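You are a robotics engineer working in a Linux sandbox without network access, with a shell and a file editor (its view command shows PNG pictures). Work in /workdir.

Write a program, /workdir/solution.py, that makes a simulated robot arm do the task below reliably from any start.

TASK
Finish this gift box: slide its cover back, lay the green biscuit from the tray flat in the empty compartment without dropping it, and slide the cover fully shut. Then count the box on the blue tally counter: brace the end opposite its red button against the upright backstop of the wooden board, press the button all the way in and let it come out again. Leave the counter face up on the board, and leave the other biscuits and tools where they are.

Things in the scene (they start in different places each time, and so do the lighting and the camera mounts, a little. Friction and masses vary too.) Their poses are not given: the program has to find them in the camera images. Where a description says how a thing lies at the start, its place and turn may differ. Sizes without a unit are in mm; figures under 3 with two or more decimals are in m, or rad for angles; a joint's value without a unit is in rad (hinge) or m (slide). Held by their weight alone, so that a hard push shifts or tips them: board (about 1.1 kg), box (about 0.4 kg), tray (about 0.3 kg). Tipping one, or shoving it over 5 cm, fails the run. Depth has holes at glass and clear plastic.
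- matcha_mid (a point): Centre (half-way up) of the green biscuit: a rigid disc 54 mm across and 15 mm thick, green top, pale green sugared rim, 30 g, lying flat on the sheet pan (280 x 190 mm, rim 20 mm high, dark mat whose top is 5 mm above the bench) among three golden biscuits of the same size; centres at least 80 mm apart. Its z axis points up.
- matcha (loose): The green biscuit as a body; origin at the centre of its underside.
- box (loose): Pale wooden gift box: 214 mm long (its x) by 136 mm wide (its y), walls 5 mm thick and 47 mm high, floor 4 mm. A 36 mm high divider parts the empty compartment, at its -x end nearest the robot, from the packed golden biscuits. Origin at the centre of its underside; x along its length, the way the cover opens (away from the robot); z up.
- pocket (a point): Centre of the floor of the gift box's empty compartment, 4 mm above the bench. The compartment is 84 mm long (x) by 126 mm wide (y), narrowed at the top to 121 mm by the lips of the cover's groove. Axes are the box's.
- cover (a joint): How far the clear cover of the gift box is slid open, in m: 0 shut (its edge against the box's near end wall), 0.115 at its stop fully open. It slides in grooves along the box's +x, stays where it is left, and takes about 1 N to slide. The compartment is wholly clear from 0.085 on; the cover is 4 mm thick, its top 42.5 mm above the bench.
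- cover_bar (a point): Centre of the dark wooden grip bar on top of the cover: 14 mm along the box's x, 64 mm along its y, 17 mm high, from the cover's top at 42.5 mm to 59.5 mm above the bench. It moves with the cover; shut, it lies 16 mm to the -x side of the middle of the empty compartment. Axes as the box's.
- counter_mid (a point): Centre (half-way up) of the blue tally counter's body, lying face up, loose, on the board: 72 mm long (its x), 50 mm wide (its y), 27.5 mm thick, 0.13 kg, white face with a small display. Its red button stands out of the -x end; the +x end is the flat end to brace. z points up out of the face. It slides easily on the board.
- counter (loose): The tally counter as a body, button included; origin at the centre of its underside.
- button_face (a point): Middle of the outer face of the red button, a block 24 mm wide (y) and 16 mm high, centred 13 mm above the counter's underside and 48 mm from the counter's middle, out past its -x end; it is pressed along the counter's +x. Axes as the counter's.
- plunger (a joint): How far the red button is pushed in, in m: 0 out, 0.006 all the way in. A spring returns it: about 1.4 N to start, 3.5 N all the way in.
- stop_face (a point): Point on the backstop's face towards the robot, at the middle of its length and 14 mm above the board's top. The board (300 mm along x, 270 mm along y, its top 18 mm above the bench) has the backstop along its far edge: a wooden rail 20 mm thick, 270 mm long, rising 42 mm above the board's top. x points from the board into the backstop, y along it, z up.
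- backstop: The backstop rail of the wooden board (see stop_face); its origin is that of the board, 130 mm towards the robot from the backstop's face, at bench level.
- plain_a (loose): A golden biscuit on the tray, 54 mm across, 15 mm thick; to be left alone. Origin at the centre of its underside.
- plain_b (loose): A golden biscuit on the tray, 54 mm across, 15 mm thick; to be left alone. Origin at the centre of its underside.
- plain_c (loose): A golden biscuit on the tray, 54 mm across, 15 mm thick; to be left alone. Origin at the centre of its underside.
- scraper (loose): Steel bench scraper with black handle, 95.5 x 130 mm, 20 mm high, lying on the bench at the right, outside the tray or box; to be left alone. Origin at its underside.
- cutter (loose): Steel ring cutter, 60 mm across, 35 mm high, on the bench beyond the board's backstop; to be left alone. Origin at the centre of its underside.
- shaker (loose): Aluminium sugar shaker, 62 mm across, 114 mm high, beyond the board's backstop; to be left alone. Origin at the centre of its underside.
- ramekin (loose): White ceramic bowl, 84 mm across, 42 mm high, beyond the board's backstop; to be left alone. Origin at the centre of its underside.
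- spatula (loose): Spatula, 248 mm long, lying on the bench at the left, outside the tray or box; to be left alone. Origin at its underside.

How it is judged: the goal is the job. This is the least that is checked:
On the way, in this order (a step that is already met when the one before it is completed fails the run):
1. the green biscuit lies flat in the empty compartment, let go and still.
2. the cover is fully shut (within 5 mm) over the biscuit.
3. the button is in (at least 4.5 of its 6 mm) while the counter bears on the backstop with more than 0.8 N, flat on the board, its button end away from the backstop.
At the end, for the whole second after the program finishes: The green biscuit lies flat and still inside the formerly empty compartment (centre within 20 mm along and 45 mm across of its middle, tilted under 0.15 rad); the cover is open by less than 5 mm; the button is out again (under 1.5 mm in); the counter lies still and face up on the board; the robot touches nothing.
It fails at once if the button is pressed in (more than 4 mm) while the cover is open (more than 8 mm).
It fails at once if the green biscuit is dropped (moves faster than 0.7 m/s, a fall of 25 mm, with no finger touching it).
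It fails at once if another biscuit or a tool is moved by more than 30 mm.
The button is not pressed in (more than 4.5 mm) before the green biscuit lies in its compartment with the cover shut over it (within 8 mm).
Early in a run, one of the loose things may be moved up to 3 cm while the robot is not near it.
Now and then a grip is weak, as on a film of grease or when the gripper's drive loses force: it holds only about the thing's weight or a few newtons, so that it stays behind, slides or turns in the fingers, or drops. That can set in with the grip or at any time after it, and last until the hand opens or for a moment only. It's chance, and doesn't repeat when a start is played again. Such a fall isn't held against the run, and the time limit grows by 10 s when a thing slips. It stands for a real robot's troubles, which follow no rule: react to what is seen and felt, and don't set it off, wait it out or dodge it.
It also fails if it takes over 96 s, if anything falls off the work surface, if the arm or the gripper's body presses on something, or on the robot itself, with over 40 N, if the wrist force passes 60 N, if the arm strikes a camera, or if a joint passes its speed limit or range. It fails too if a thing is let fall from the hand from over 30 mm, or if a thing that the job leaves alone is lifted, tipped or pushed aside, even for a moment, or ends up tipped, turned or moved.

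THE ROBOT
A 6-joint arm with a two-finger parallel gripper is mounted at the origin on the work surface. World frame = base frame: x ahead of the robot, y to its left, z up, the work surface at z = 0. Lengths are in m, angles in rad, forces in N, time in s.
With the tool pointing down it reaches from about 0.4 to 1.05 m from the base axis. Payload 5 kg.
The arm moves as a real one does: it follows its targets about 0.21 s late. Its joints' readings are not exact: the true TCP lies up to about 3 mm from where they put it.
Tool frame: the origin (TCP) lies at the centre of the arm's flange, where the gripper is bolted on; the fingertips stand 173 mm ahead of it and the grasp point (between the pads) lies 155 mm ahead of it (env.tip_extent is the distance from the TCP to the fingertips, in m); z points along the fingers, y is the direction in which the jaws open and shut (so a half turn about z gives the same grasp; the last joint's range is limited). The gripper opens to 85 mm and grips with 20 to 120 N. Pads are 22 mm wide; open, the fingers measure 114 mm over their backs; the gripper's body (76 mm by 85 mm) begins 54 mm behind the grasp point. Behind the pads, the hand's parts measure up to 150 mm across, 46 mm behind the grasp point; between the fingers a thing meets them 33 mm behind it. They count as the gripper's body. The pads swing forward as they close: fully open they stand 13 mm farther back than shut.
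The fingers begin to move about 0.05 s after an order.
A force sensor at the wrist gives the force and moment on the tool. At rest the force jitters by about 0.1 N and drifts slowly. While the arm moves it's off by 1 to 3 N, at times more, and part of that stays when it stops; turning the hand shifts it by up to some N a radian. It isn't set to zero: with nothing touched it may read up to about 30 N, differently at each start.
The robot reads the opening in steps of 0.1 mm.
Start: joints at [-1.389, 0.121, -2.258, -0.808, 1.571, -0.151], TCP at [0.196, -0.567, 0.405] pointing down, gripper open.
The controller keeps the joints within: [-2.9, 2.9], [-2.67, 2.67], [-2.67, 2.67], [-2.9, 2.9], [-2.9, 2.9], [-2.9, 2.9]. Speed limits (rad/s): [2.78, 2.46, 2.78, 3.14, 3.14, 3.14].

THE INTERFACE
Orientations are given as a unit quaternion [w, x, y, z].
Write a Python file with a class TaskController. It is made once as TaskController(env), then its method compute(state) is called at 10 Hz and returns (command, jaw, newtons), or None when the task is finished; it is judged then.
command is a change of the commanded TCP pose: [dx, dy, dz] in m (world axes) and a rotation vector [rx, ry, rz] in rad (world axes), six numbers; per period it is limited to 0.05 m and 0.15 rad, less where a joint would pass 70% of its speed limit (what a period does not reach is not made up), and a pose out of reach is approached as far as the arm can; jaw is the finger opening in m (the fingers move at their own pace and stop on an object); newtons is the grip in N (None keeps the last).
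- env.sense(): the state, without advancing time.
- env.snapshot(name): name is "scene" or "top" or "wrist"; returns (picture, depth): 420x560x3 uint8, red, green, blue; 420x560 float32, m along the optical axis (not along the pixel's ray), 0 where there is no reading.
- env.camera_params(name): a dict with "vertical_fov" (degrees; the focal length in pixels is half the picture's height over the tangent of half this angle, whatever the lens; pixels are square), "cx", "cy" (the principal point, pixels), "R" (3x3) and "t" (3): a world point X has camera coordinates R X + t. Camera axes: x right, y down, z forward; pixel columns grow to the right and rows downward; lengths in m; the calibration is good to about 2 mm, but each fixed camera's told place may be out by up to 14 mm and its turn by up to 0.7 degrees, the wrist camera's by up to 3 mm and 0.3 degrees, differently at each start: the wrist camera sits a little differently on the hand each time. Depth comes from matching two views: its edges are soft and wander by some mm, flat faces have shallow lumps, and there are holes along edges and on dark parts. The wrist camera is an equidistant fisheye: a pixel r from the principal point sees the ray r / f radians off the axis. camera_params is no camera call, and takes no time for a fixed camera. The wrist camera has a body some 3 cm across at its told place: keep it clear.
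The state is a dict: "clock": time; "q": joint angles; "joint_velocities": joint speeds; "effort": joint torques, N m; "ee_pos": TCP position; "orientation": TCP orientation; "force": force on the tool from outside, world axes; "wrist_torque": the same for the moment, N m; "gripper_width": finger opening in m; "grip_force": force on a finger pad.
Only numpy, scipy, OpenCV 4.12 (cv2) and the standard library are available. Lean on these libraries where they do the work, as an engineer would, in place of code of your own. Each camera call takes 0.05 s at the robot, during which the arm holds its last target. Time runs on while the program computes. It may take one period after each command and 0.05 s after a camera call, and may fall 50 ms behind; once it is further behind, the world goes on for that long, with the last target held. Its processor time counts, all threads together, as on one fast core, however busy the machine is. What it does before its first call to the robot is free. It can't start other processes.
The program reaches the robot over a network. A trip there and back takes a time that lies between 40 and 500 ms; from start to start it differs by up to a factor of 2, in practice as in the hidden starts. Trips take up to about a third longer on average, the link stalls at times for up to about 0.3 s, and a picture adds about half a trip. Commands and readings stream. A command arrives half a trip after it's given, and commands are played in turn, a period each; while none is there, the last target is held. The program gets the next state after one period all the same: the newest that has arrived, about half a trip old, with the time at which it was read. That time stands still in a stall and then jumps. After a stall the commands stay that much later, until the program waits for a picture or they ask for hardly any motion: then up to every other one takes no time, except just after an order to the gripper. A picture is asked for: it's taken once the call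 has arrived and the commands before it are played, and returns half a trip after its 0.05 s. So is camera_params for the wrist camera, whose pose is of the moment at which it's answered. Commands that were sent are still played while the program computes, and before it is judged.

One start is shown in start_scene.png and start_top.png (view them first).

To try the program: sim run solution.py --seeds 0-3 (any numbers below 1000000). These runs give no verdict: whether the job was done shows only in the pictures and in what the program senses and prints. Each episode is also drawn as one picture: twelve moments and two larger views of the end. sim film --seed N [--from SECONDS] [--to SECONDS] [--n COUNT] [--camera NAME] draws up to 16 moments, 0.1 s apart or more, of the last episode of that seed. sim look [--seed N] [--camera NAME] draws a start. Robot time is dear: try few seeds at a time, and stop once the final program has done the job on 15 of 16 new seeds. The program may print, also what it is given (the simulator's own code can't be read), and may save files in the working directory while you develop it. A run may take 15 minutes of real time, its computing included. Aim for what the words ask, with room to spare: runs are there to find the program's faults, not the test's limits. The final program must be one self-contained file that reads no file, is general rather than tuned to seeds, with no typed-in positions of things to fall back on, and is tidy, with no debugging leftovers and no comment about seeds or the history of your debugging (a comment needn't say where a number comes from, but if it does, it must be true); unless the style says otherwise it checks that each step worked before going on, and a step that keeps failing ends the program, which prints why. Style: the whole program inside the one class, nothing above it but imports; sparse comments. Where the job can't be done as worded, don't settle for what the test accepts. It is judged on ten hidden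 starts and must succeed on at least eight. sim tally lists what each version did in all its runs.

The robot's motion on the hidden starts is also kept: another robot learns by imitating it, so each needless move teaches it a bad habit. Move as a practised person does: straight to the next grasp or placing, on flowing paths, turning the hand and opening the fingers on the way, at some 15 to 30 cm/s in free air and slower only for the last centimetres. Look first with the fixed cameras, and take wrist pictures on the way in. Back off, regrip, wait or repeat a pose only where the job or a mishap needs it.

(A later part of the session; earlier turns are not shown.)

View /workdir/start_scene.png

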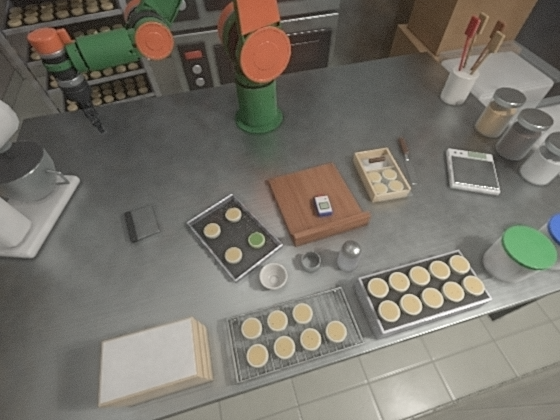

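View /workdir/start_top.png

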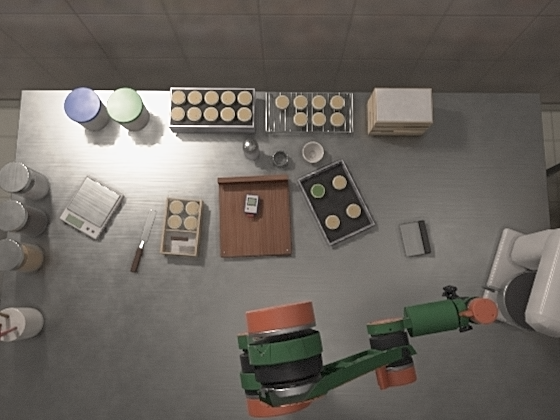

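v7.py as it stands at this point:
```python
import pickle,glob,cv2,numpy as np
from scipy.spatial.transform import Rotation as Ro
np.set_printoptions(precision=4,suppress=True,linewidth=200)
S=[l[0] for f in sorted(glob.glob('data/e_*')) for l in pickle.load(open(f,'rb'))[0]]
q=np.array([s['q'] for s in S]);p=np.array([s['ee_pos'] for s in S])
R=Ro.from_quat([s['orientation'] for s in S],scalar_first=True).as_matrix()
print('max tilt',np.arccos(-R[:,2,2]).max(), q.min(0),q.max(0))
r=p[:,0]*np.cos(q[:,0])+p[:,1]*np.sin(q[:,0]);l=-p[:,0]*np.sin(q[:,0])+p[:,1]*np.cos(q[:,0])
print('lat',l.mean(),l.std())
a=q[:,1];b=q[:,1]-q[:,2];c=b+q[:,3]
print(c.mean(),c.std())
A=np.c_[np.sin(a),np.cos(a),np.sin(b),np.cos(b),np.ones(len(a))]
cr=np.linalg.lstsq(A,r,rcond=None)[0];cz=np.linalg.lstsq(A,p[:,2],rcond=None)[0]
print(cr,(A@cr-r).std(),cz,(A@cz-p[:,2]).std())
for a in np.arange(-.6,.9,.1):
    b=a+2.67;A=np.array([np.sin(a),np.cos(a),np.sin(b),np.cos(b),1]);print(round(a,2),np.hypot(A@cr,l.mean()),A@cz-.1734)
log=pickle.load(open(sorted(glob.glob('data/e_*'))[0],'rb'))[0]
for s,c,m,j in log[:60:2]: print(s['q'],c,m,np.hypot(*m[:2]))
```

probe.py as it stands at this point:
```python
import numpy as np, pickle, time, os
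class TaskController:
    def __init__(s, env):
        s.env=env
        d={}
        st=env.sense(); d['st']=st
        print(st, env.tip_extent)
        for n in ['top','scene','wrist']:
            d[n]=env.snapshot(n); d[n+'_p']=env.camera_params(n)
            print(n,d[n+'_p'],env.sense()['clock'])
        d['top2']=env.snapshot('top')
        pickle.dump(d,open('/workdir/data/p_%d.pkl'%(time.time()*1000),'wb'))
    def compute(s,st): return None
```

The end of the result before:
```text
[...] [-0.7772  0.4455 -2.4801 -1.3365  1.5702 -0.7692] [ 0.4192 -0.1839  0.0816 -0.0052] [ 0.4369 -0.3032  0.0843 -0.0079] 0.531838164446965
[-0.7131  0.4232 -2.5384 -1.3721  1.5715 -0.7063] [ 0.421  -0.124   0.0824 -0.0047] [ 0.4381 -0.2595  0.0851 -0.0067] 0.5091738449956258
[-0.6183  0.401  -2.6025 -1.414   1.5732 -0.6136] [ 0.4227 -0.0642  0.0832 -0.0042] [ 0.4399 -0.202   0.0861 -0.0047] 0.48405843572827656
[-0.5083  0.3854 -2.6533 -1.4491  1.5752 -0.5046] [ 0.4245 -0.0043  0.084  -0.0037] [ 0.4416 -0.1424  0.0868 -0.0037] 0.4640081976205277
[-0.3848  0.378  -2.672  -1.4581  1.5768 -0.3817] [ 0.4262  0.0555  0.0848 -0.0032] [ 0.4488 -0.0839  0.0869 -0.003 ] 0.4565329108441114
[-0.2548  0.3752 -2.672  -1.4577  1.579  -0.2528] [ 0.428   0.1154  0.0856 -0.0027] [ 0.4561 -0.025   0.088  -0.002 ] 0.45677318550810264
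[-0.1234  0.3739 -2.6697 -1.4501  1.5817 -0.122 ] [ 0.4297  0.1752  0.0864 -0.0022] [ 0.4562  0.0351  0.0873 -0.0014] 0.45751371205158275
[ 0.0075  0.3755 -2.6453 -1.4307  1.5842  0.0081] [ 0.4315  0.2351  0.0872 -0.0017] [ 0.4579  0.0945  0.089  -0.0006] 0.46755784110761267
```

```bash
cd /workdir; cat >> v7.py <<'E'
print('----')
a=q[:,1];b=q[:,1]-q[:,2];c=b+q[:,3]
pw=p-R[:,:,2]*0
ax=np.c_[np.cos(q[:,0]),np.sin(q[:,0])]
tr=(R[:,:2,2]*ax).sum(1)
A=np.r_[np.c_[np.sin(a),np.sin(b),np.cos(b),np.sin(c),np.cos(c),tr,np.ones(len(a)),np.zeros(len(a))],np.c_[np.cos(a),np.cos(b),-np.sin(b),np.cos(c),-np.sin(c),R[:,2,2],np.zeros(len(a)),np.ones(len(a))]]
y=np.r_[r,p[:,2]]
for cols in ([0,1,2,3,4,5,6,7],[0,1,3,5,6,7],[0,1,3,5,7]):
    x=np.linalg.lstsq(A[:,cols],y,rcond=None)[0];print(cols,x,(A[:,cols]@x-y).std())
E
python3 v7.py | sed -n '/----/,$p'
```

```text
----
[0, 1, 2, 3, 4, 5, 6, 7] [ 0.4156  0.4133  0.      0.2575 -0.      0.0581 -0.      0.3491] 3.4173524814366364e-16
[0, 1, 3, 5, 6, 7] [ 0.4156  0.4133  0.2575  0.0581 -0.      0.3491] 2.0113660740746397e-16
[0, 1, 3, 5, 7] [0.4156 0.4133 0.2575 0.0581 0.3491] 5.768172437080647e-16
```

```bash
cd /workdir; cat > probe.py <<'E'
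import numpy as np, pickle, time, os
class TaskController:
    def __init__(s, env):
        d={'st':env.sense()}
        for n in ['top','wrist']:
            d[n]=env.snapshot(n); d[n+'_p']=env.camera_params(n)
        pickle.dump(d,open('/workdir/data/p_%d.pkl'%(time.time()*1e6),'wb'))
    def compute(s,st): return None
E
sim run probe.py --seeds 6-23 | tail -1
cat > v8.py <<'E'
import pickle,glob,cv2,numpy as np
t=[pickle.load(open(f,'rb'))['top'][0][125:315,100:460,::-1] for f in sorted(glob.glob('data/p_*'))]
cv2.imwrite('a.png',cv2.resize(np.vstack([np.hstack(t[i:i+4]) for i in range(0,24,4)]),None,fx=1.3,fy=1.3))
E
python3 v8.py
```

View /workdir/a.png

```text
18 run
```

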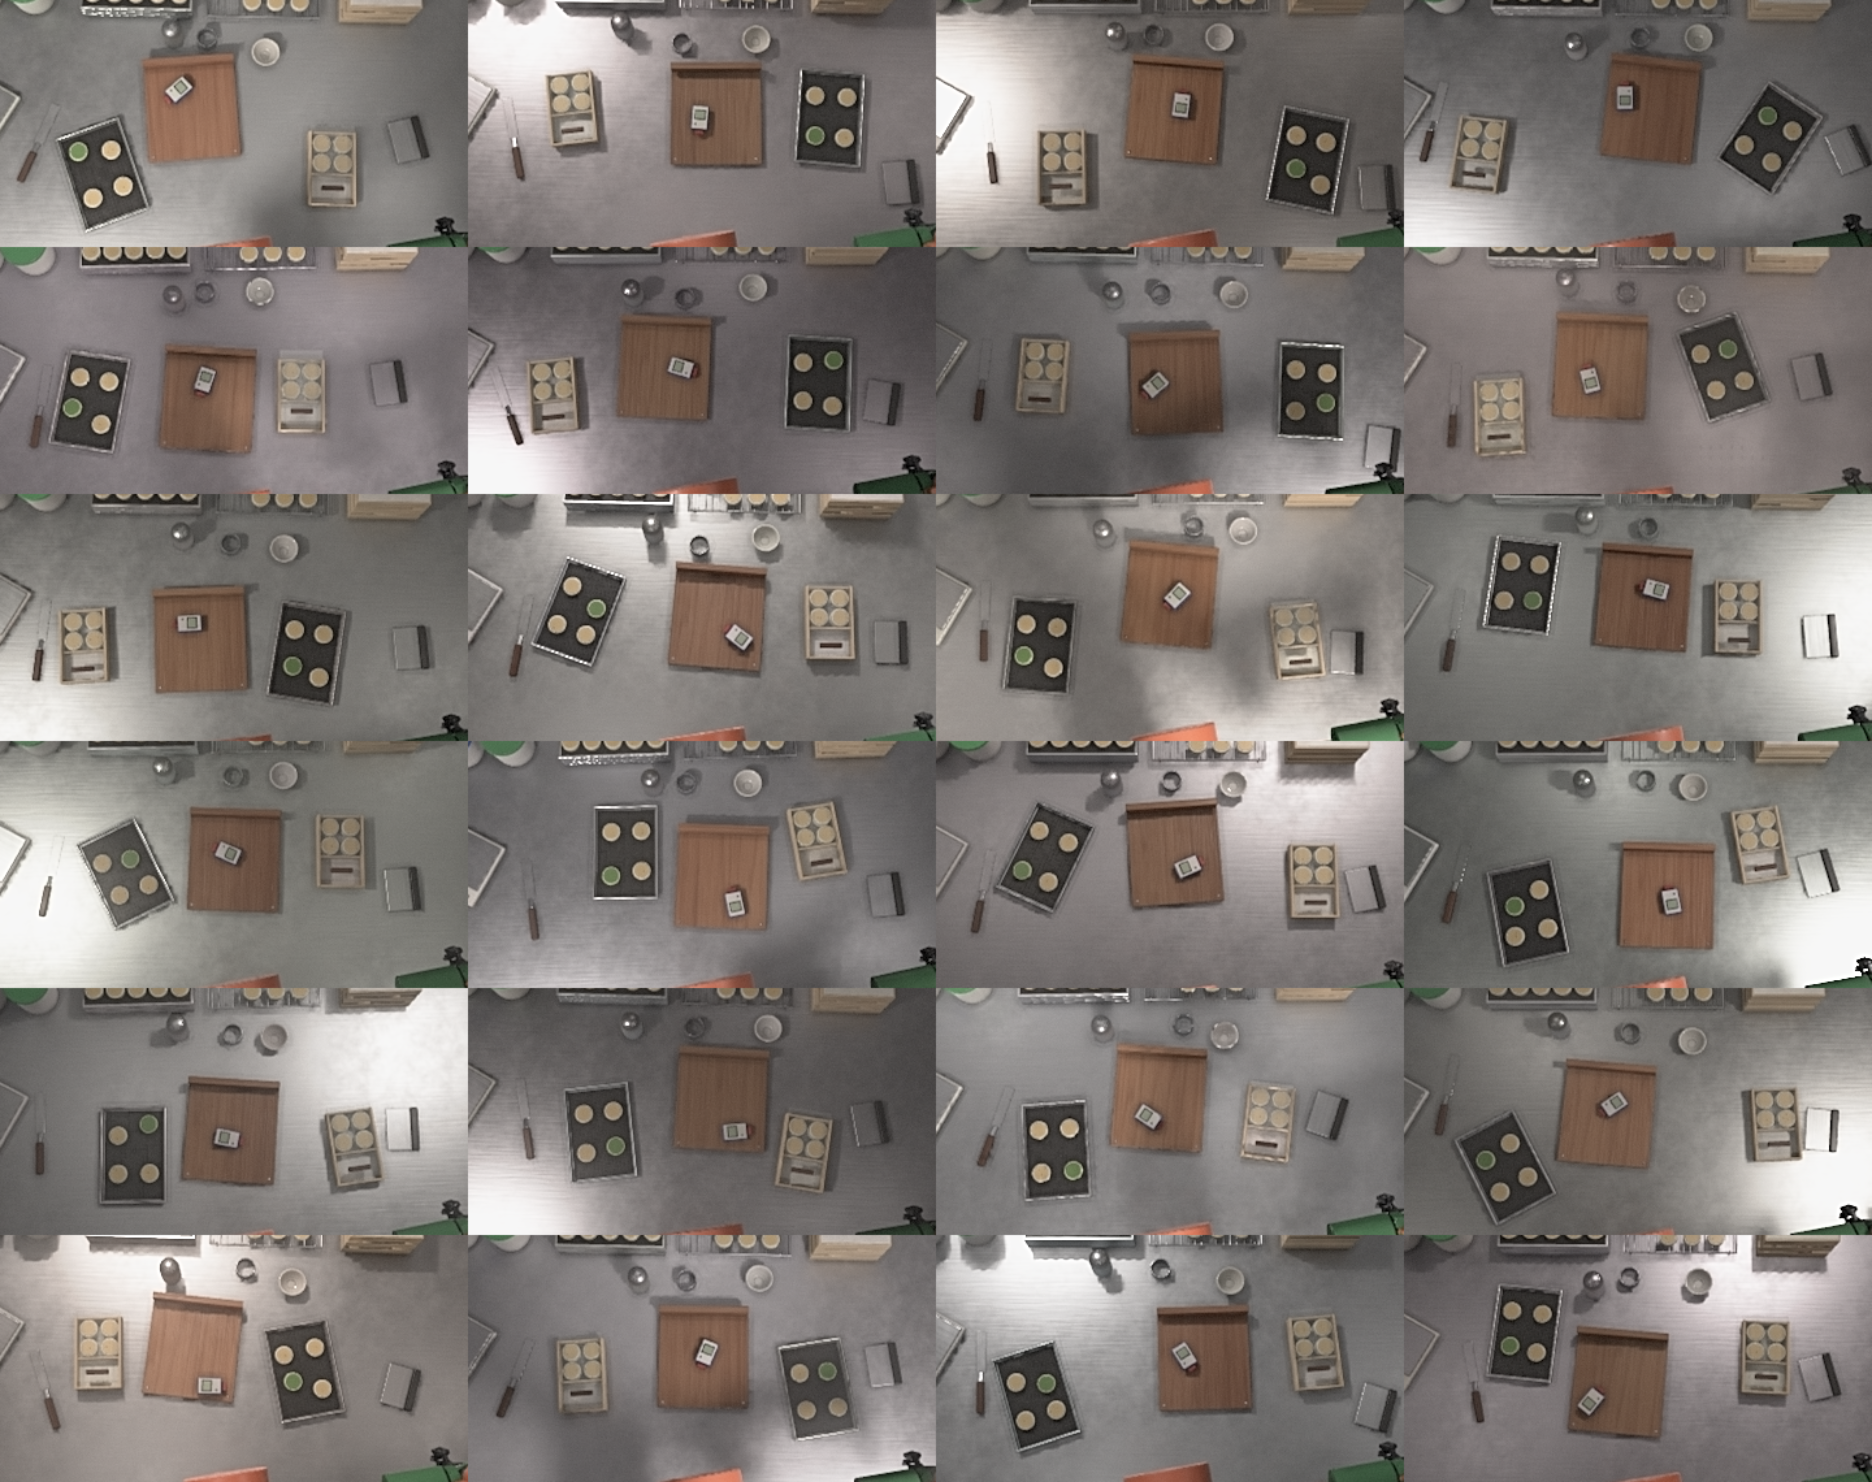

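```bash
cd /workdir; cat > solution.py <<'E'
from types import SimpleNamespace

import cv2
import numpy as np
from scipy.optimize import minimize
from scipy.spatial.transform import Rotation


class TaskController:
    """Opens the gift box, packs the green biscuit, shuts the box and counts it.

    The hand always points down. A hand pose is (x, y, z, yaw) of the shut
    fingertips, a thing's pose is (x, y, yaw). Steps are generators of hand
    poses, one per period; they raise RuntimeError when a check fails.
    """

    PERIOD = 0.1
    FAST, STEADY, SLOW = 0.30, 0.15, 0.05
    ACCEL = 0.7
    YAW_LEVER = 0.22  # metres of path that a radian of turn counts for
    WRIST_RANGE = 2.84
    INNER_REACH = 0.464
    TRIES = 4

    PAD_HALF = 0.011
    PUSH_JAW = 0.046
    BISCUIT_JAW = 0.070
    CARRY_Z = 0.078

    POCKET_X, FLOOR_Z = -0.060, 0.004
    BAR_SHUT_X, BAR_HALF = -0.076, 0.007
    BISCUIT_RADIUS, BISCUIT_THICK = 0.027, 0.015
    STOP_X, BOARD_Z = 0.130, 0.018
    COUNTER_HALF, COUNTER_WIDE, COUNTER_Z = 0.036, 0.050, 0.0455
    BUTTON_X, STROKE = -0.048, 0.006

    # Top faces in each thing's own frame: (height, [(x0, x1, y0, y1), ...]).
    BOX = [(0.047, [(-0.107, 0.107, -0.068, -0.0605), (-0.107, 0.107, 0.0605, 0.068),
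                    (-0.107, -0.102, -0.068, 0.068)])]
    BAR = [(0.0595, [(-0.007, 0.007, -0.032, 0.032)])]
    BOARD = [(0.018, [(-0.150, 0.150, -0.135, 0.135)]), (0.060, [(0.130, 0.150, -0.135, 0.135)])]
    COUNTER = [(0.0455, [(-0.036, 0.036, -0.025, 0.025)])]

    def __init__(self, env):
        self.env = env
        self.state = env.sense()
        self.target = self.hand()
        self.jaw, self.grip = self.state["gripper_width"], 30.0
        self.cameras = {}
        self.box = self.board = self.counter = self.biscuit = self.opening = None
        self.job = self.run()

    def compute(self, state):
        self.state = state
        pose = next(self.job, None)
        if pose is None:
            return None
        pose = self.within_reach(pose)
        step, self.target = pose - self.target, pose
        return [*step[:3], 0.0, 0.0, step[3]], self.jaw, self.grip

    # ---- The job ----

    def run(self):
        for step in (self.survey, self.open_cover, self.pack_biscuit, self.shut_cover, self.count_box):
            for attempt in range(self.TRIES):
                try:
                    yield from step(attempt > 0)
                    break
                except RuntimeError as trouble:
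                    print(f"{step.__name__}: {trouble}")
                    yield from self.move(self.rise(self.CARRY_Z), guarded=False)
            else:
                print(f"Stopping: {step.__name__} failed {self.TRIES} times.")
                return
        print("Done.")

    def survey(self, again):
        if again:
            yield self.target
        top = self.picture("top")
        self.box = self.spot_box(top)
        self.biscuit = self.spot_biscuit(top)
        self.board, self.counter = self.spot_board_and_counter(top)
        self.calibrate_wrist()

    def open_cover(self, again):
        self.jaw = self.PUSH_JAW
        yield from self.travel(self.over(self.box, self.BAR_SHUT_X - 0.025, 0.11))
        self.see_box((yield from self.look()), 0.07)
        behind = self.BAR_SHUT_X - self.BAR_HALF - self.PAD_HALF
        start, z = behind + self.opening - 0.012, 0.0515 - self.pad_lift(self.jaw)
        yield from self.move((self.over(self.box, start, z + 0.025), self.STEADY, 0.02),
                             (self.over(self.box, start, z), 0.10, 0.008),
                             (self.over(self.box, start + 0.018, z), self.SLOW, 0),
                             (self.over(self.box, behind + 0.102, z), self.STEADY, 0))
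        self.see_box((yield from self.look()), 0.02)
        if self.opening < 0.088:
            raise RuntimeError(f"the cover is open by only {self.opening * 1000:.0f} mm")

    def pack_biscuit(self, again):
        if again:
            yield from self.trace_biscuit()
        yield from self.travel(self.over((*self.biscuit, self.box[2]), -0.04, 0.10), jaw=self.BISCUIT_JAW)
        view = yield from self.look()
        disc = self.see_biscuit(view)
        self.biscuit = disc.centre[:2]
        if self.is_packed(disc):
            return
        yield from self.pick_biscuit(view, disc)
        yield from self.place_biscuit()

    def pick_biscuit(self, view, disc):
        z = disc.centre[2] - 0.003 - self.pad_lift(2 * self.BISCUIT_RADIUS)
        grasp = (*disc.centre[:2], self.clearest_yaw(view, disc))
        yield from self.move((self.over(grasp, 0, z + 0.045), self.FAST, 0.025),
                             (self.over(grasp, 0, z + 0.012), self.STEADY, 0),
                             (self.over(grasp, 0, z), self.SLOW, 0))
        yield from self.close_on(2 * self.BISCUIT_RADIUS, 30.0)

    def place_biscuit(self):
        held = 2 * self.BISCUIT_RADIUS
        yield from self.travel(self.over(self.box, self.POCKET_X, self.CARRY_Z), holding=held)
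        view = yield from self.look(holding=held)
        self.see_box(view, 0.045)
        disc = self.see_biscuit(view)
        hang = view.hand[2] - disc.lowest
        ahead = self.relative((*view.hand[:2], view.hand[3]), disc.centre)[0]
        x, z = self.POCKET_X - ahead, self.FLOOR_Z + 0.001 + hang
        yield from self.move((self.over(self.box, x, self.CARRY_Z - 0.012), self.STEADY, 0.008),
                             (self.over(self.box, x, z + 0.010), self.STEADY, 0),
                             (self.over(self.box, x, z), self.SLOW, 0), holding=held)
        yield from self.release(0.066)
        disc = self.see_biscuit((yield from self.look()))
        self.biscuit = disc.centre[:2]
        if not self.is_packed(disc):
            raise RuntimeError("the biscuit does not lie flat in the compartment")

    def trace_biscuit(self):
        """After a mishap, finds where the biscuit has got to."""
        self.jaw = self.BISCUIT_JAW
        try:
            self.biscuit = self.see_biscuit((yield from self.look())).centre[:2]
        except RuntimeError:
            try:
                self.biscuit = self.spot_biscuit(self.picture("top"))
            except RuntimeError:
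                self.biscuit = self.spot_biscuit(self.picture("scene"))

    def shut_cover(self, again):
        beyond = self.BAR_SHUT_X + self.BAR_HALF + self.PAD_HALF
        start, z = beyond + self.opening + 0.012, 0.050 - self.pad_lift(self.PUSH_JAW)
        yield from self.move(self.rise(0.076), (self.over(self.box, start, 0.076), self.FAST, 0.012),
                             (self.over(self.box, start, z), 0.10, 0.008),
                             (self.over(self.box, start - 0.018, z), self.SLOW, 0),
                             (self.over(self.box, beyond + 0.008, z), self.STEADY, 0),
                             (self.over(self.box, beyond - 0.0015, z), 0.03, 0), jaw=self.PUSH_JAW)
        self.see_box((yield from self.look()), 0.02)
        if self.opening > 0.003:
            raise RuntimeError(f"the cover is still open by {self.opening * 1000:.0f} mm")

    def count_box(self, again):
        yaw = self.wrist_yaw(self.counter)
        yield from self.travel(self.over((*self.counter[:2], yaw), -0.025, 0.125), jaw=0.070)
        view = yield from self.look()
        self.board = self.match(view, self.BOARD, self.board, 0.06, 0.1, "board")
        self.see_counter(view, 0.07, np.pi / 2)
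        yield from self.brace_counter()
        yield from self.press_button()

    def brace_counter(self):
        yaw = self.wrist_yaw(self.counter)
        skew = abs(self.wrap(self.counter[2] - yaw))
        self.jaw = self.COUNTER_WIDE / np.cos(skew) + 2 * self.PAD_HALF * np.tan(skew) + 0.014
        grasp = (*self.counter[:2], yaw)
        z = self.BOARD_Z + 0.008 - self.pad_lift(self.COUNTER_WIDE)
        yield from self.move((self.over(grasp, 0, z + 0.05), self.FAST, 0.025),
                             (self.over(grasp, 0, z + 0.012), self.STEADY, 0),
                             (self.over(grasp, 0, z), self.SLOW, 0))
        yield from self.close_on(self.COUNTER_WIDE, 50.0)

        # The turn ends far enough from the backstop for the button to swing past it.
        clear = self.STOP_X - 0.064
        x, y = self.relative(self.board, grasp)
        side = np.clip(y, -0.04, 0.04)
        lifted = self.over(self.board, min(x, clear), z + 0.008, y)
        lifted[3] = yaw
        yield from self.move((lifted, 0.10, 0.006),
                             (self.over(self.board, clear, z + 0.008, side), self.FAST, 0),
                             holding=self.COUNTER_WIDE)
        view = yield from self.look(holding=self.COUNTER_WIDE)
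        self.board = self.match(view, self.BOARD, self.board, 0.02, 0.05, "board")
        self.counter = view.hand[[0, 1, 3]]
        self.see_counter(view, 0.03, 0.5)
        ahead, left = self.relative(self.counter, view.hand)
        x = self.STOP_X - self.COUNTER_HALF - 0.0015 + ahead
        down = self.over(self.board, x, z + 0.0005, side + left)
        down[3] += self.wrap(view.hand[3] - self.counter[2])
        yield from self.move((down + [0, 0, 0.005, 0], 0.08, 0.004), (down, self.SLOW, 0),
                             holding=self.COUNTER_WIDE)
        self.counter = self.over(self.board, x - ahead, 0, side)[[0, 1, 3]]
        yield from self.release(0.064)

    def press_button(self):
        touch = self.BUTTON_X - self.PAD_HALF
        z = self.BOARD_Z + 0.007
        yield from self.move((self.over(self.counter, touch - 0.008, z), self.STEADY, 0))
        self.jaw = 0.0
        yield from self.until(lambda: self.state["gripper_width"] < 0.02, "the fingers do not shut")
        gap, skew = self.see_bracing((yield from self.look()))
        if gap > 0.015 or abs(skew) > 0.12:
            raise RuntimeError("the counter does not lie square before the backstop")

        free = self.state["force"]
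        x = touch + gap + self.STROKE
        track = (*self.counter[:2], self.board[2])
        for _ in range(5):
            yield from self.move((self.over(track, x, z), 0.025, 0))
            yield from self.hold(2)
            view = yield from self.look()
            gap, _ = self.see_bracing(view)
            depth = self.relative(self.counter, view.hand)[0] - touch
            push = (free - self.state["force"])[:2] @ self.heading(track[2])
            if push > 4.5 or (push > 3.0 and depth > self.STROKE):
                break
            x += np.clip(self.STROKE - depth, 0.001, 0.004)
        else:
            yield from self.move((self.over(self.counter, touch - 0.008, z), self.SLOW, 0))
            raise RuntimeError("the button does not go all the way in")

        yield from self.move((self.over(self.counter, touch - 0.010, z), self.SLOW, 0.008),
                             (self.over(self.counter, touch - 0.020, self.CARRY_Z), self.STEADY, 0))
        self.see_counter((yield from self.look()), 0.02, 0.2)

    # ---- Seeing ----

    def picture(self, name):
        rgb, depth = self.env.snapshot(name)
        self.state = self.env.sense()
        if name not in self.cameras:
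            self.cameras[name] = self.camera(name, depth.shape)
        view = SimpleNamespace(**vars(self.cameras[name]), hand=self.hand())
        if view.fisheye:
            tool = self.tool_rotation()
            view.axes, view.origin = tool @ view.axes, self.state["ee_pos"] + tool @ view.origin
        view.depth = cv2.medianBlur(depth, 3)
        light = np.log(cv2.blur(rgb, (3, 3)).astype(np.float32) + 4)
        view.red, view.yellow = light[..., 0] - light[..., 1], light[..., 1] - light[..., 2]
        view.points = self.cloud(view)
        return view if view.fisheye and not view.calibrated else self.level(view)

    def camera(self, name, shape):
        told = self.env.camera_params(name)
        focal = shape[0] / 2 / np.tan(np.radians(told["vertical_fov"]) / 2)
        centre = np.array([told["cx"], told["cy"]])
        flat = (np.indices(shape)[::-1].transpose(1, 2, 0) - centre) / focal
        axes, origin = told["R"].T, -told["t"] @ told["R"]
        if name == "wrist":
            angle = np.linalg.norm(flat, axis=2, keepdims=True) + 1e-9
            flat *= np.tan(angle) / angle
            tool = self.tool_rotation()
            axes, origin = tool.T @ axes, (origin - self.state["ee_pos"]) @ tool
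        rays = np.dstack([flat, np.ones(shape)]).astype(np.float32)
        return SimpleNamespace(focal=focal, centre=centre, rays=rays, axes=axes, origin=origin,
                               fisheye=name == "wrist", calibrated=False)

    @staticmethod
    def cloud(view):
        points = cv2.transform(view.rays * view.depth[..., None], np.c_[view.axes, view.origin])
        points[view.depth == 0] = np.nan
        return points

    def level(self, view):
        """Uses the bench to take out the depth's scale error, the colour cast and a fixed camera's tilt."""
        sample = view.points[::6, ::6].reshape(-1, 3)
        terms = np.c_[sample[:, :2] - view.origin[:2], np.ones(len(sample))]
        bench = abs(sample[:, 2]) < (0.011 if view.fisheye else 0.05)
        if bench.sum() < 30:
            return view
        plane = np.array([0, 0, np.median(sample[bench, 2])])
        if not view.fisheye:
            for band in (0.03, 0.015, 0.008):
                bench = abs(sample[:, 2] - terms @ plane) < band
                plane = np.linalg.lstsq(terms[bench], sample[bench, 2], rcond=None)[0]
            view.axes = Rotation.from_rotvec([-plane[1], plane[0], 0]).as_matrix() @ view.axes
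            self.cast = [np.median(c[::6, ::6].ravel()[bench]) for c in (view.red, view.yellow)]
            view.red, view.yellow = view.red - self.cast[0], view.yellow - self.cast[1]
        view.depth = view.depth * np.float32(view.origin[2] / (view.origin[2] - plane[2]))
        view.points = self.cloud(view)
        return view

    def calibrate_wrist(self):
        """Finds how the wrist camera sits on the hand from the open pads' inner and side faces."""
        view = self.picture("wrist")
        x, y, z = ((view.points[view.depth > 0] - self.state["ee_pos"]) @ self.tool_rotation()).T
        half = self.state["gripper_width"] / 2
        above_tip = self.env.tip_extent - self.pad_lift(2 * half) - z
        pads = (above_tip > 0.010) & (above_tip < 0.030)
        shift = np.zeros(3)
        for sign in (-1, 1):
            inner = pads & (abs(x) < 0.005) & (abs(sign * y - half) < 0.006)
            if inner.sum() < 20:
                raise RuntimeError("the wrist camera does not see the pads")
            face = np.median(sign * y[inner])
            edge = pads & (x > 0.004) & (abs(sign * y - face - 0.0035) < 0.0015)
            shift += [(self.PAD_HALF - np.median(x[edge])) / 2, -sign * face / 2, 0]
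        self.cameras["wrist"].origin += shift
        self.cameras["wrist"].calibrated = True

    @staticmethod
    def on_plane(view, mask, z):
        rays = view.rays[mask] @ view.axes.T
        return (view.origin + rays * ((z - view.origin[2]) / rays[:, 2:]))[:, :2].astype(np.float32)

    @staticmethod
    def blobs(mask, least):
        count, labels, stats, _ = cv2.connectedComponentsWithStats(mask.astype(np.uint8), connectivity=4)
        return [labels == i for i in range(1, count) if stats[i, cv2.CC_STAT_AREA] >= least]

    def outline(self, view, mask, z):
        """The enclosing rectangle: its pose, x along the long side, and its size."""
        centre, size, angle = cv2.minAreaRect(self.on_plane(view, mask, z))
        yaw = self.wrap(np.radians(angle) + (size[1] > size[0]) * np.pi / 2, np.pi)
        return np.array([*centre, yaw]), np.array([max(size), min(size)])

    def best_outline(self, view, mask, z, size, name):
        found = [(*self.outline(view, blob, z), blob) for blob in self.blobs(mask, 60)]
        found = [f for f in found if abs(f[1] - size).max() < 0.03 and 0.4 < np.hypot(*f[0][:2]) < 1.0]
        if not found:
            raise RuntimeError(f"cannot find the {name}")
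        pose, _, blob = min(found, key=lambda f: abs(f[1] - size).sum())
        return pose, blob

    def spot_box(self, top):
        """The clear cover shows as a box-sized hole in the depth."""
        hole = cv2.morphologyEx(np.uint8(top.depth == 0), cv2.MORPH_OPEN, np.ones((3, 3)))
        cover, _ = self.best_outline(top, hole, 0.0425, (0.207, 0.121), "box")
        return self.over(cover, -0.012, 0)[[0, 1, 3]]

    def spot_biscuit(self, view):
        green = (view.red < -0.08) & (view.yellow > 0.12) & ~(view.points[..., 2] > 0.09)
        found = []
        for blob in self.blobs(green, 20):
            z = np.nanmedian(np.append(view.points[blob, 2], self.BISCUIT_THICK))
            pose, size = self.outline(view, blob, z)
            if 0.025 < size[0] < 0.07 and 0.4 < np.hypot(*pose[:2]) < 1.0:
                found.append((view.red[blob].sum(), tuple(pose[:2])))
        if not found:
            raise RuntimeError("cannot find the green biscuit")
        return np.array(min(found)[1])

    def spot_board_and_counter(self, top):
        brown = (top.red > 0.2) & ~(top.points[..., 2] > 0.09)
        board, wood = self.best_outline(top, brown, 0.025, (0.300, 0.270), "board")
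        board[2] = self.wrap(board[2], np.pi / 2)
        inside = np.zeros(wood.shape, np.uint8)
        cv2.fillConvexPoly(inside, cv2.convexHull(cv2.findNonZero(np.uint8(wood))), 1)
        face = (cv2.erode(inside, np.ones((5, 5))) > 0) & ~wood
        counter, _ = self.best_outline(top, face, self.COUNTER_Z, (0.068, 0.046), "counter")
        return board, self.button_to_rear(top, counter)

    def button_to_rear(self, view, counter):
        red = self.from_above(view, view.red, counter, 0.036, (0.048, 0.008))
        return counter + [0, 0, np.pi * (red[:, -10:].mean() > red[:, :10].mean())]

    def from_above(self, view, image, pose, z, half):
        """The image laid on the level plane z round a pose, 1 mm a pixel: columns along x, rows along y."""
        nx, ny = np.round(np.multiply(half, 1000)).astype(int)
        grid = np.dstack(np.meshgrid(np.arange(-nx, nx + 1), np.arange(-ny, ny + 1))).astype(np.float32)
        c, s = self.heading(pose[2]) / 1000
        place = np.c_[[c, s, 0], [-s, c, 0], [*pose[:2], z] - view.origin]
        x, y, depth = cv2.split(cv2.transform(grid, view.axes.T @ place))
        radius = np.hypot(x, y) + 1e-9
        scale = float(view.focal) * (np.arctan2(radius, depth) / radius if view.fisheye else 1 / depth)
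        return cv2.remap(image, x * scale + float(view.centre[0]), y * scale + float(view.centre[1]),
                         cv2.INTER_LINEAR)

    @staticmethod
    def evidence(view, z):
        """Per pixel: 1 where the ray ends at height z, -1 where it passes on, 0 where that is hidden."""
        height = view.points[..., 2]
        votes = np.nan_to_num(np.clip((height - z + 0.005) / 0.0015, -1, 1))
        votes[cv2.morphologyEx(np.uint8(view.depth == 0), cv2.MORPH_OPEN, np.ones((9, 9))) > 0] = -1
        votes[cv2.morphologyEx(np.uint8(height > z + 0.005), cv2.MORPH_CLOSE, np.ones((15, 15))) > 0] = 0
        return votes

    def match(self, view, model, guess, reach, turn, name):
        """The pose within reach and turn of the guess at which the model's top faces fit the depth."""
        half = np.abs([r for _, rects in model for r in rects]).max(0)[[0, 2]] + 0.006
        nx, ny = np.round(half * 1000).astype(int)
        x, y = np.meshgrid(np.arange(-nx, nx + 1) / 1000, np.arange(-ny, ny + 1) / 1000)
        spare = reach + min(turn, 0.5) * half.max()
        layers = []
        for z, rects in model:
            inside = np.max([np.minimum(np.minimum(x - x0, x1 - x), np.minimum(y - y0, y1 - y))
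                             for x0, x1, y0, y1 in rects], 0)
            weight = np.clip(inside / 0.001, -1, 1) * (inside > -0.005) * np.where(inside > 0.008, 0.2, 1)
            seen = self.from_above(view, self.evidence(view, z), guess, z, half + spare)
            layers.append((np.float32(weight), cv2.GaussianBlur(seen, (0, 0), 1.0)))

        def window(seen, dx, dy, angle, margin=0, step=1):
            c, s = self.heading(angle)
            axes, corner = np.array([[c, -s], [s, c]]), np.array([nx, ny]) + margin
            start = (np.array(seen.shape[::-1]) - 1) / 2 + [dx, dy] - axes @ corner
            return cv2.warpAffine(seen, np.c_[axes * step, start], tuple(2 * corner // step + 1),
                                  flags=cv2.INTER_LINEAR | cv2.WARP_INVERSE_MAP)

        margin = 3 * int(reach * 1000 / 3)
        offsets = np.arange(-margin, margin + 1, 3)
        pull = 0.02 * np.hypot(*np.meshgrid(offsets, offsets))
        options = []
        for angle in np.linspace(-turn, turn, 2 * int(np.ceil(turn * half.max() / 0.004)) + 1):
            scores = sum(cv2.matchTemplate(window(seen, 0, 0, angle, margin, 3), weight[::3, ::3], cv2.TM_CCORR)
                         for weight, seen in layers) - pull
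            _, score, _, (i, j) = cv2.minMaxLoc(scores)
            options.append((score, *self.over((0, 0, angle), offsets[i], 0, offsets[j])[[0, 1, 3]]))
        start = np.array(max(options)[1:])
        fit = minimize(lambda p: -sum(np.vdot(weight, window(seen, *p)) for weight, seen in layers), start,
                       method="Nelder-Mead",
                       options={"initial_simplex": np.vstack([start, start + np.diag([1.5, 1.5, 0.015])]),
                                "xatol": 0.1, "fatol": 0.5, "maxfev": 70})
        faces = np.concatenate([window(seen, *fit.x)[weight > 0] for weight, seen in layers])
        if abs(faces).mean() < 0.12 or faces.sum() < 0.5 * abs(faces).sum():
            raise RuntimeError(f"the wrist camera does not see the {name}")
        return self.over(guess, fit.x[0] / 1000, 0, fit.x[1] / 1000)[[0, 1, 3]] + [0, 0, fit.x[2]]

    def see_box(self, view, reach):
        self.box = self.match(view, self.BOX, self.box, reach, 2 * reach, "box")
        midway = self.over(self.box, self.BAR_SHUT_X + 0.055, 0)[[0, 1, 3]]
        bar = self.match(view, self.BAR, midway, 0.065, 0, "cover's bar")
        self.opening = self.relative(self.box, bar)[0] - self.BAR_SHUT_X

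    def see_counter(self, view, reach, turn):
        pose = self.match(view, self.COUNTER, self.counter, reach, turn, "counter")
        self.counter = self.button_to_rear(view, pose) if turn > 1 else pose

    def see_bracing(self, view):
        """The counter's gap to the backstop and its angle to it."""
        self.see_counter(view, 0.02, 0.3)
        self.board = self.match(view, self.BOARD, self.board, 0.012, 0.03, "board")
        gap = self.STOP_X - self.COUNTER_HALF - self.relative(self.board, self.counter)[0]
        return gap, self.wrap(self.counter[2] - self.board[2])

    def see_biscuit(self, view):
        green = (view.red < -0.08) & (view.yellow > 0.15) & (view.points[..., 2] < 0.11)
        for blob in sorted(self.blobs(green, 400), key=lambda b: view.red[b].sum()):
            points = view.points[blob].astype(float)
            top = points[view.red[blob] < np.median(view.red[blob]) + 0.03]
            for _ in range(3):
                mean = top.mean(0)
                axes = np.linalg.eigh(np.cov(top.T))[1]
                off = abs((top - mean) @ axes[:, 0])
                top = top[off < max(0.001, 2 * np.median(off))]
            normal = axes[:, 0] * np.sign(axes[2, 0])
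            face = (points - mean)[abs((points - mean) @ normal) < 0.002] @ axes[:, 1:]
            middle, radius = cv2.minEnclosingCircle(np.float32(face * 1000))
            if 20 < radius < 32:
                centre = mean + axes[:, 1:] @ middle / 1000 - normal * self.BISCUIT_THICK / 2
                tilt = np.arccos(normal[2])
                lowest = centre[2] - self.BISCUIT_THICK / 2 * normal[2] - self.BISCUIT_RADIUS * np.sin(tilt)
                return SimpleNamespace(centre=centre, normal=normal, tilt=tilt, lowest=lowest)
        raise RuntimeError("the wrist camera does not see the green biscuit")

    def is_packed(self, disc):
        x, y = self.relative(self.box, disc.centre)
        return (abs(x - self.POCKET_X) < 0.018 and abs(y) < 0.04 and disc.tilt < 0.1
                and disc.lowest < self.FLOOR_Z + 0.005)

    def clearest_yaw(self, view, disc):
        """The least turn at which the open fingers come down clear of all round the biscuit."""
        points = view.points[::2, ::2].reshape(-1, 3) - disc.centre
        radius = np.hypot(*points[:, :2].T)
        points = points[(radius > self.BISCUIT_RADIUS + 0.007) & (radius < 0.09) & (points[:, 2] > -0.002)
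                        & (points[:, 2] < view.hand[2] - disc.centre[2] - 0.005)]
        outer = self.BISCUIT_JAW / 2 + np.where(points[:, 2] > 0.036, 0.033, 0.0145)

        def cost(yaw):
            c, s = self.heading(yaw)
            along, across = abs(points[:, :2] @ [c, s]), abs(points[:, :2] @ [-s, c])
            room = np.hypot(np.maximum(along - self.PAD_HALF, 0), np.maximum(across - outer, 0))
            tight = max(0, 0.009 - np.sort(np.append(room, [1] * 4))[3])
            return 500 * tight + abs(yaw - view.hand[3]) + 10 * abs(disc.normal[:2] @ [-s, c])

        return min(view.hand[3] + np.radians(np.arange(-90, 91, 5)), key=cost)

    # ---- Geometry ----

    @staticmethod
    def wrap(angle, period=2 * np.pi):
        return (angle + period / 2) % period - period / 2

    @staticmethod
    def heading(yaw):
        return np.array([np.cos(yaw), np.sin(yaw)])

    def over(self, pose, x, z, y=0.0):
        """The hand pose at (x, y) of a thing's frame and height z, turned as the thing is."""
        c, s = self.heading(pose[2])
        return np.array([pose[0] + c * x - s * y, pose[1] + s * x + c * y, z, pose[2]])

    def relative(self, pose, point):
        c, s = self.heading(pose[2])
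        return np.array([[c, s], [-s, c]]) @ np.subtract(point[:2], pose[:2])

    @staticmethod
    def pad_lift(jaw):
        """How far the pads stand back from their shut position; they swing on an arc."""
        return np.sqrt(0.0575 ** 2 - 0.0055 ** 2) - np.sqrt(0.0575 ** 2 - (jaw / 2 - 0.0055) ** 2)

    def tool_rotation(self):
        return Rotation.from_quat(np.roll(self.state["orientation"], -1)).as_matrix()

    def hand(self):
        tool, q = self.tool_rotation(), self.state["q"]
        yaw = q[0] - q[5] + self.wrap(np.arctan2(tool[1, 0], tool[0, 0]) - q[0] + q[5])
        return np.append(self.state["ee_pos"] + tool[:, 2] * self.env.tip_extent, yaw)

    def wrist_yaw(self, pose):
        """The hand's yaw nearest the thing's that the last joint can reach there."""
        base = np.arctan2(pose[1], pose[0]) - np.arcsin(0.09 / np.hypot(*pose[:2]))
        return base + np.clip(self.wrap(pose[2] - base), -self.WRIST_RANGE, self.WRIST_RANGE)

    def within_reach(self, pose):
        """Keeps a pose outside the zone round the base in which the elbow would meet its limit."""
        ahead = 0.2575 + np.sqrt(max(0.1965 ** 2 - (pose[2] - 0.1176) ** 2, 0))
        stretch = max(1, np.hypot(ahead, 0.09) / np.hypot(*pose[:2]))
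        return pose * [stretch, stretch, 1, 1]

    # ---- Moving ----

    def rise(self, z):
        pose = self.target.copy()
        pose[2] = max(z, pose[2])
        return pose, self.STEADY, 0.015

    def travel(self, goal, **options):
        """Up, then across, bowed out just enough to pass the base."""
        goal, lift = self.within_reach(goal), self.rise(self.CARRY_Z)
        t = np.linspace(0, 1, 9)[1:, None]
        line = lift[0] + t * (goal - lift[0])
        outward = np.append(line[3, :2] / np.hypot(*line[3, :2]), [0, 0])
        for bow in np.arange(0, 0.4, 0.005):
            way = line + 4 * t * (1 - t) * bow * outward
            if np.hypot(*way[:-1, :2].T).min() > self.INNER_REACH:
                break
        yield from self.move(lift, *[(pose, self.FAST, 0.1) for pose in way], **options)

    def move(self, *legs, jaw=None, holding=None, guarded=True):
        """Follows legs of (pose, speed, corner radius); a new jaw opening is set once the hand is high."""
        force = self.state["force"]
        for pose in self.timed_path(legs):
            if jaw is not None and pose[2] > self.CARRY_Z - 0.01:
                self.jaw = jaw
            yield pose
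            self.check_hold(holding)
            if guarded and np.linalg.norm(self.state["force"] - force) > 25:
                raise RuntimeError("the hand met something")

    def timed_path(self, legs):
        scale = np.array([1, 1, 1, self.YAW_LEVER])
        corners = [self.target * scale] + [pose * scale for pose, _, _ in legs]
        nodes, limits = [corners[0]], [0.0]
        for i, (_, speed, blend) in enumerate(legs, 1):
            corner = corners[i]
            back, on = nodes[-1] - corner, corners[min(i + 1, len(legs))] - corner
            n_back, n_on = np.linalg.norm(back), np.linalg.norm(on)
            if n_back < 1e-4:
                continue
            r = min(blend, 0.99 * n_back, 0.5 * n_on)
            enter = corner + back * r / n_back
            piece = list(np.linspace(nodes[-1], enter, int((n_back - r) / 0.001) + 3)[1:])
            if r > 0:
                t = np.linspace(0, 1, int(r / 0.0005) + 3)[1:, None]
                piece += list(corner + (1 - t) ** 2 * (enter - corner) + t ** 2 * on * r / n_on)
            nodes += piece
            limits += [speed] * len(piece)
        if len(nodes) == 1:
            return []
        nodes, v = np.array(nodes), np.array(limits)
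        steps = np.diff(nodes, axis=0)
        ds = np.linalg.norm(steps, axis=1)
        bend = np.linalg.norm(np.diff(steps / ds[:, None], axis=0), axis=1) / (ds[1:] + ds[:-1]) * 2
        v[1:-1] = np.minimum(v[1:-1], np.sqrt(2 * self.ACCEL / (bend + 1e-6)))
        v[-1] = 0
        gain = 2 * self.ACCEL * np.append(0, np.cumsum(ds))
        v2 = gain + np.minimum.accumulate(v ** 2 - gain)
        v = np.sqrt(np.maximum(np.minimum.accumulate((v2 + gain)[::-1])[::-1] - gain, 0))
        times = np.append(0, np.cumsum(2 * ds / (v[:-1] + v[1:])))
        ticks = np.linspace(0, times[-1], int(np.ceil(times[-1] / self.PERIOD)) + 1)[1:]
        return np.stack([np.interp(ticks, times, column) for column in nodes.T], 1) / scale

    def hold(self, periods):
        for _ in range(periods):
            yield self.target

    def until(self, condition, trouble):
        for _ in range(25):
            if condition():
                return
            yield self.target
        raise RuntimeError(trouble)

    def arrive(self, within):
        scale = [1, 1, 1, self.YAW_LEVER]
        yield from self.until(lambda: np.linalg.norm((self.hand() - self.target) * scale) < within,
                              "the arm does not reach its target")

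    def look(self, holding=None):
        yield from self.arrive(0.008)
        view = self.picture("wrist")
        self.check_hold(holding)
        return view

    def close_on(self, width, newtons):
        yield from self.arrive(0.008)
        self.jaw, self.grip = 0.0, newtons
        yield from self.hold(2)
        yield from self.until(lambda: self.state["grip_force"] > 5 or self.state["gripper_width"] < width + 0.002,
                              "the fingers do not close")

    def check_hold(self, width):
        if width and self.state["gripper_width"] < width - 0.008:
            raise RuntimeError("it slipped from the fingers")

    def release(self, jaw):
        yield from self.arrive(0.005)
        self.jaw = jaw
        yield from self.hold(2)
E
cat > off.py <<'E'
import pickle,glob,cv2,numpy as np,time
from solution import TaskController as T
np.set_printoptions(precision=3,suppress=True,linewidth=200)
class Env:
    tip_extent=.1734
    def __init__(s,d): s.d=d
    def sense(s): return s.d['st']
    def snapshot(s,n): return s.d[n]
    def camera_params(s,n): return s.d[n+'_p']
if __name__=='__main__':
  for f in sorted(glob.glob('data/p_*')):
    c=T(Env(pickle.load(open(f,'rb'))));t=time.process_time()
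    try: list(c.survey(False))
    except RuntimeError as e: print(e);continue
    r=lambda p:round(float(np.hypot(*p[:2])),3)
    print(c.box,r(c.over(c.box,-.106,0)),c.biscuit,r(c.biscuit),c.board,c.counter,r(c.counter),(c.relative(c.board,c.counter)*1000).round(),round(np.degrees(c.wrap(c.counter[2]))),c.cameras['wrist'].origin*1000,round(time.process_time()-t,2),np.array(c.cast))
E
python3 off.py
```

```text
[ 0.404 -0.32   0.014] 0.438 [0.438 0.421] 0.607 [0.575 0.094 0.09 ] [ 0.622  0.131 -0.775] 0.636 [50. 33.] -44 [72.224  8.025 30.945] 0.52 [0.02  0.021]
cannot find the board
[0.408 0.317 0.037] 0.435 [ 0.397 -0.368] 0.542 [ 0.572 -0.011 -0.075] [ 0.578 -0.029  3.012] 0.579 [  7. -17.] 173 [73.478  5.375 30.943] 0.31 [0.048 0.033]
[ 0.447  0.443 -0.107] 0.568 [ 0.567 -0.411] 0.701 [ 0.586 -0.062 -0.099] [0.607 0.019 3.149] 0.608 [13. 83.] -180 [72.232  4.806 30.948] 0.5 [0.024 0.01 ]
[ 0.477 -0.229 -0.033] 0.434 [0.45 0.45] 0.637 [ 0.463  0.048 -0.102] [ 0.524  0.053 -0.206] 0.527 [60. 12.] -12 [70.46   5.747 30.945] 0.48 [ 0.055 -0.017]
cannot find the counter
[ 0.497  0.356 -0.028] 0.53 [ 0.442 -0.489] 0.659 [ 0.496 -0.041  0.063] [ 0.483  0.017 -0.835] 0.483 [-9. 58.] -48 [71.854  6.88  30.942] 0.22 [0.033 0.006]
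cannot find the counter
[0.455 0.437 0.061] 0.554 [ 0.212 -0.605] 0.641 [0.485 0.097 0.051] [ 0.531  0.127 -1.548] 0.546 [47. 28.] -89 [70.972  4.602 30.942] 0.14 [0.019 0.035]
[ 0.516 -0.372  0.034] 0.556 [0.544 0.312] 0.627 [ 0.532 -0.046 -0.056] [ 0.463 -0.111  4.074] 0.476 [-66. -68.] -127 [71.393  6.566 30.964] 0.38 [0.028 0.024]
[ 0.433 -0.375  0.088] 0.505 [0.392 0.435] 0.585 [ 0.574 -0.001 -0.089] [ 0.565 -0.025 -0.782] 0.566 [ -6. -24.] -45 [73.398  5.066 30.945] 0.38 [0.038 0.033]
[ 0.509 -0.305 -0.012] 0.504 [0.561 0.304] 0.638 [ 0.573 -0.026 -0.063] [ 0.591 -0.062  4.471] 0.594 [ 20. -35.] -104 [69.998  5.926 30.944] 0.35 [0.009 0.032]
[ 0.558 -0.319 -0.025] 0.551 [ 0.105 -0.64 ] 0.648 [ 0.535 -0.007 -0.052] [0.547 0.011 4.285] 0.547 [11. 18.] -114 [71.033  4.244 30.94 ] 0.46 [0.008 0.046]
[ 0.589 -0.345  0.129] 0.602 [0.512 0.27 ] 0.578 [ 0.501 -0.059 -0.075] [ 0.41  -0.094  3.296] 0.42 [-88. -42.] -171 [72.695  7.619 30.941] 0.46 [0.025 0.   ]
cannot find the board
[ 0.58  -0.359  0.143] 0.605 [0.411 0.366] 0.55 [ 0.442 -0.081 -0.032] [ 0.417 -0.094  3.358] 0.428 [-24. -14.] -168 [72.702  6.37  30.945] 0.21 [0.    0.035]
cannot find the board
cannot find the counter
[ 0.477 -0.311 -0.147] 0.476 [0.351 0.263] 0.438 [ 0.563  0.009 -0.09 ] [0.502 0.042 0.913] 0.504 [-64.  27.] 52 [72.502  5.258 30.944] 0.2 [0.019 0.007]
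[ 0.518 -0.429  0.045] 0.599 [0.405 0.429] 0.59 [ 0.546  0.072 -0.08 ] [ 0.568  0.048 -0.995] 0.57 [ 24. -22.] -57 [71.742  7.265 30.939] 0.52 [0.025 0.03 ]
cannot find the board
[0.487 0.337 0.074] 0.504 [ 0.511 -0.401] 0.649 [ 0.544 -0.024  0.012] [ 0.555 -0.037 -0.342] 0.556 [ 10. -14.] -20 [70.935  5.682 30.948] 0.23 [0.035 0.   ]
[ 0.534 -0.448  0.084] 0.626 [0.432 0.345] 0.553 [ 0.508 -0.122  0.028] [ 0.512 -0.062  0.558] 0.516 [ 6. 60.] 32 [72.281  5.401 30.94 ] 0.47 [0.012 0.006]
cannot find the board
```

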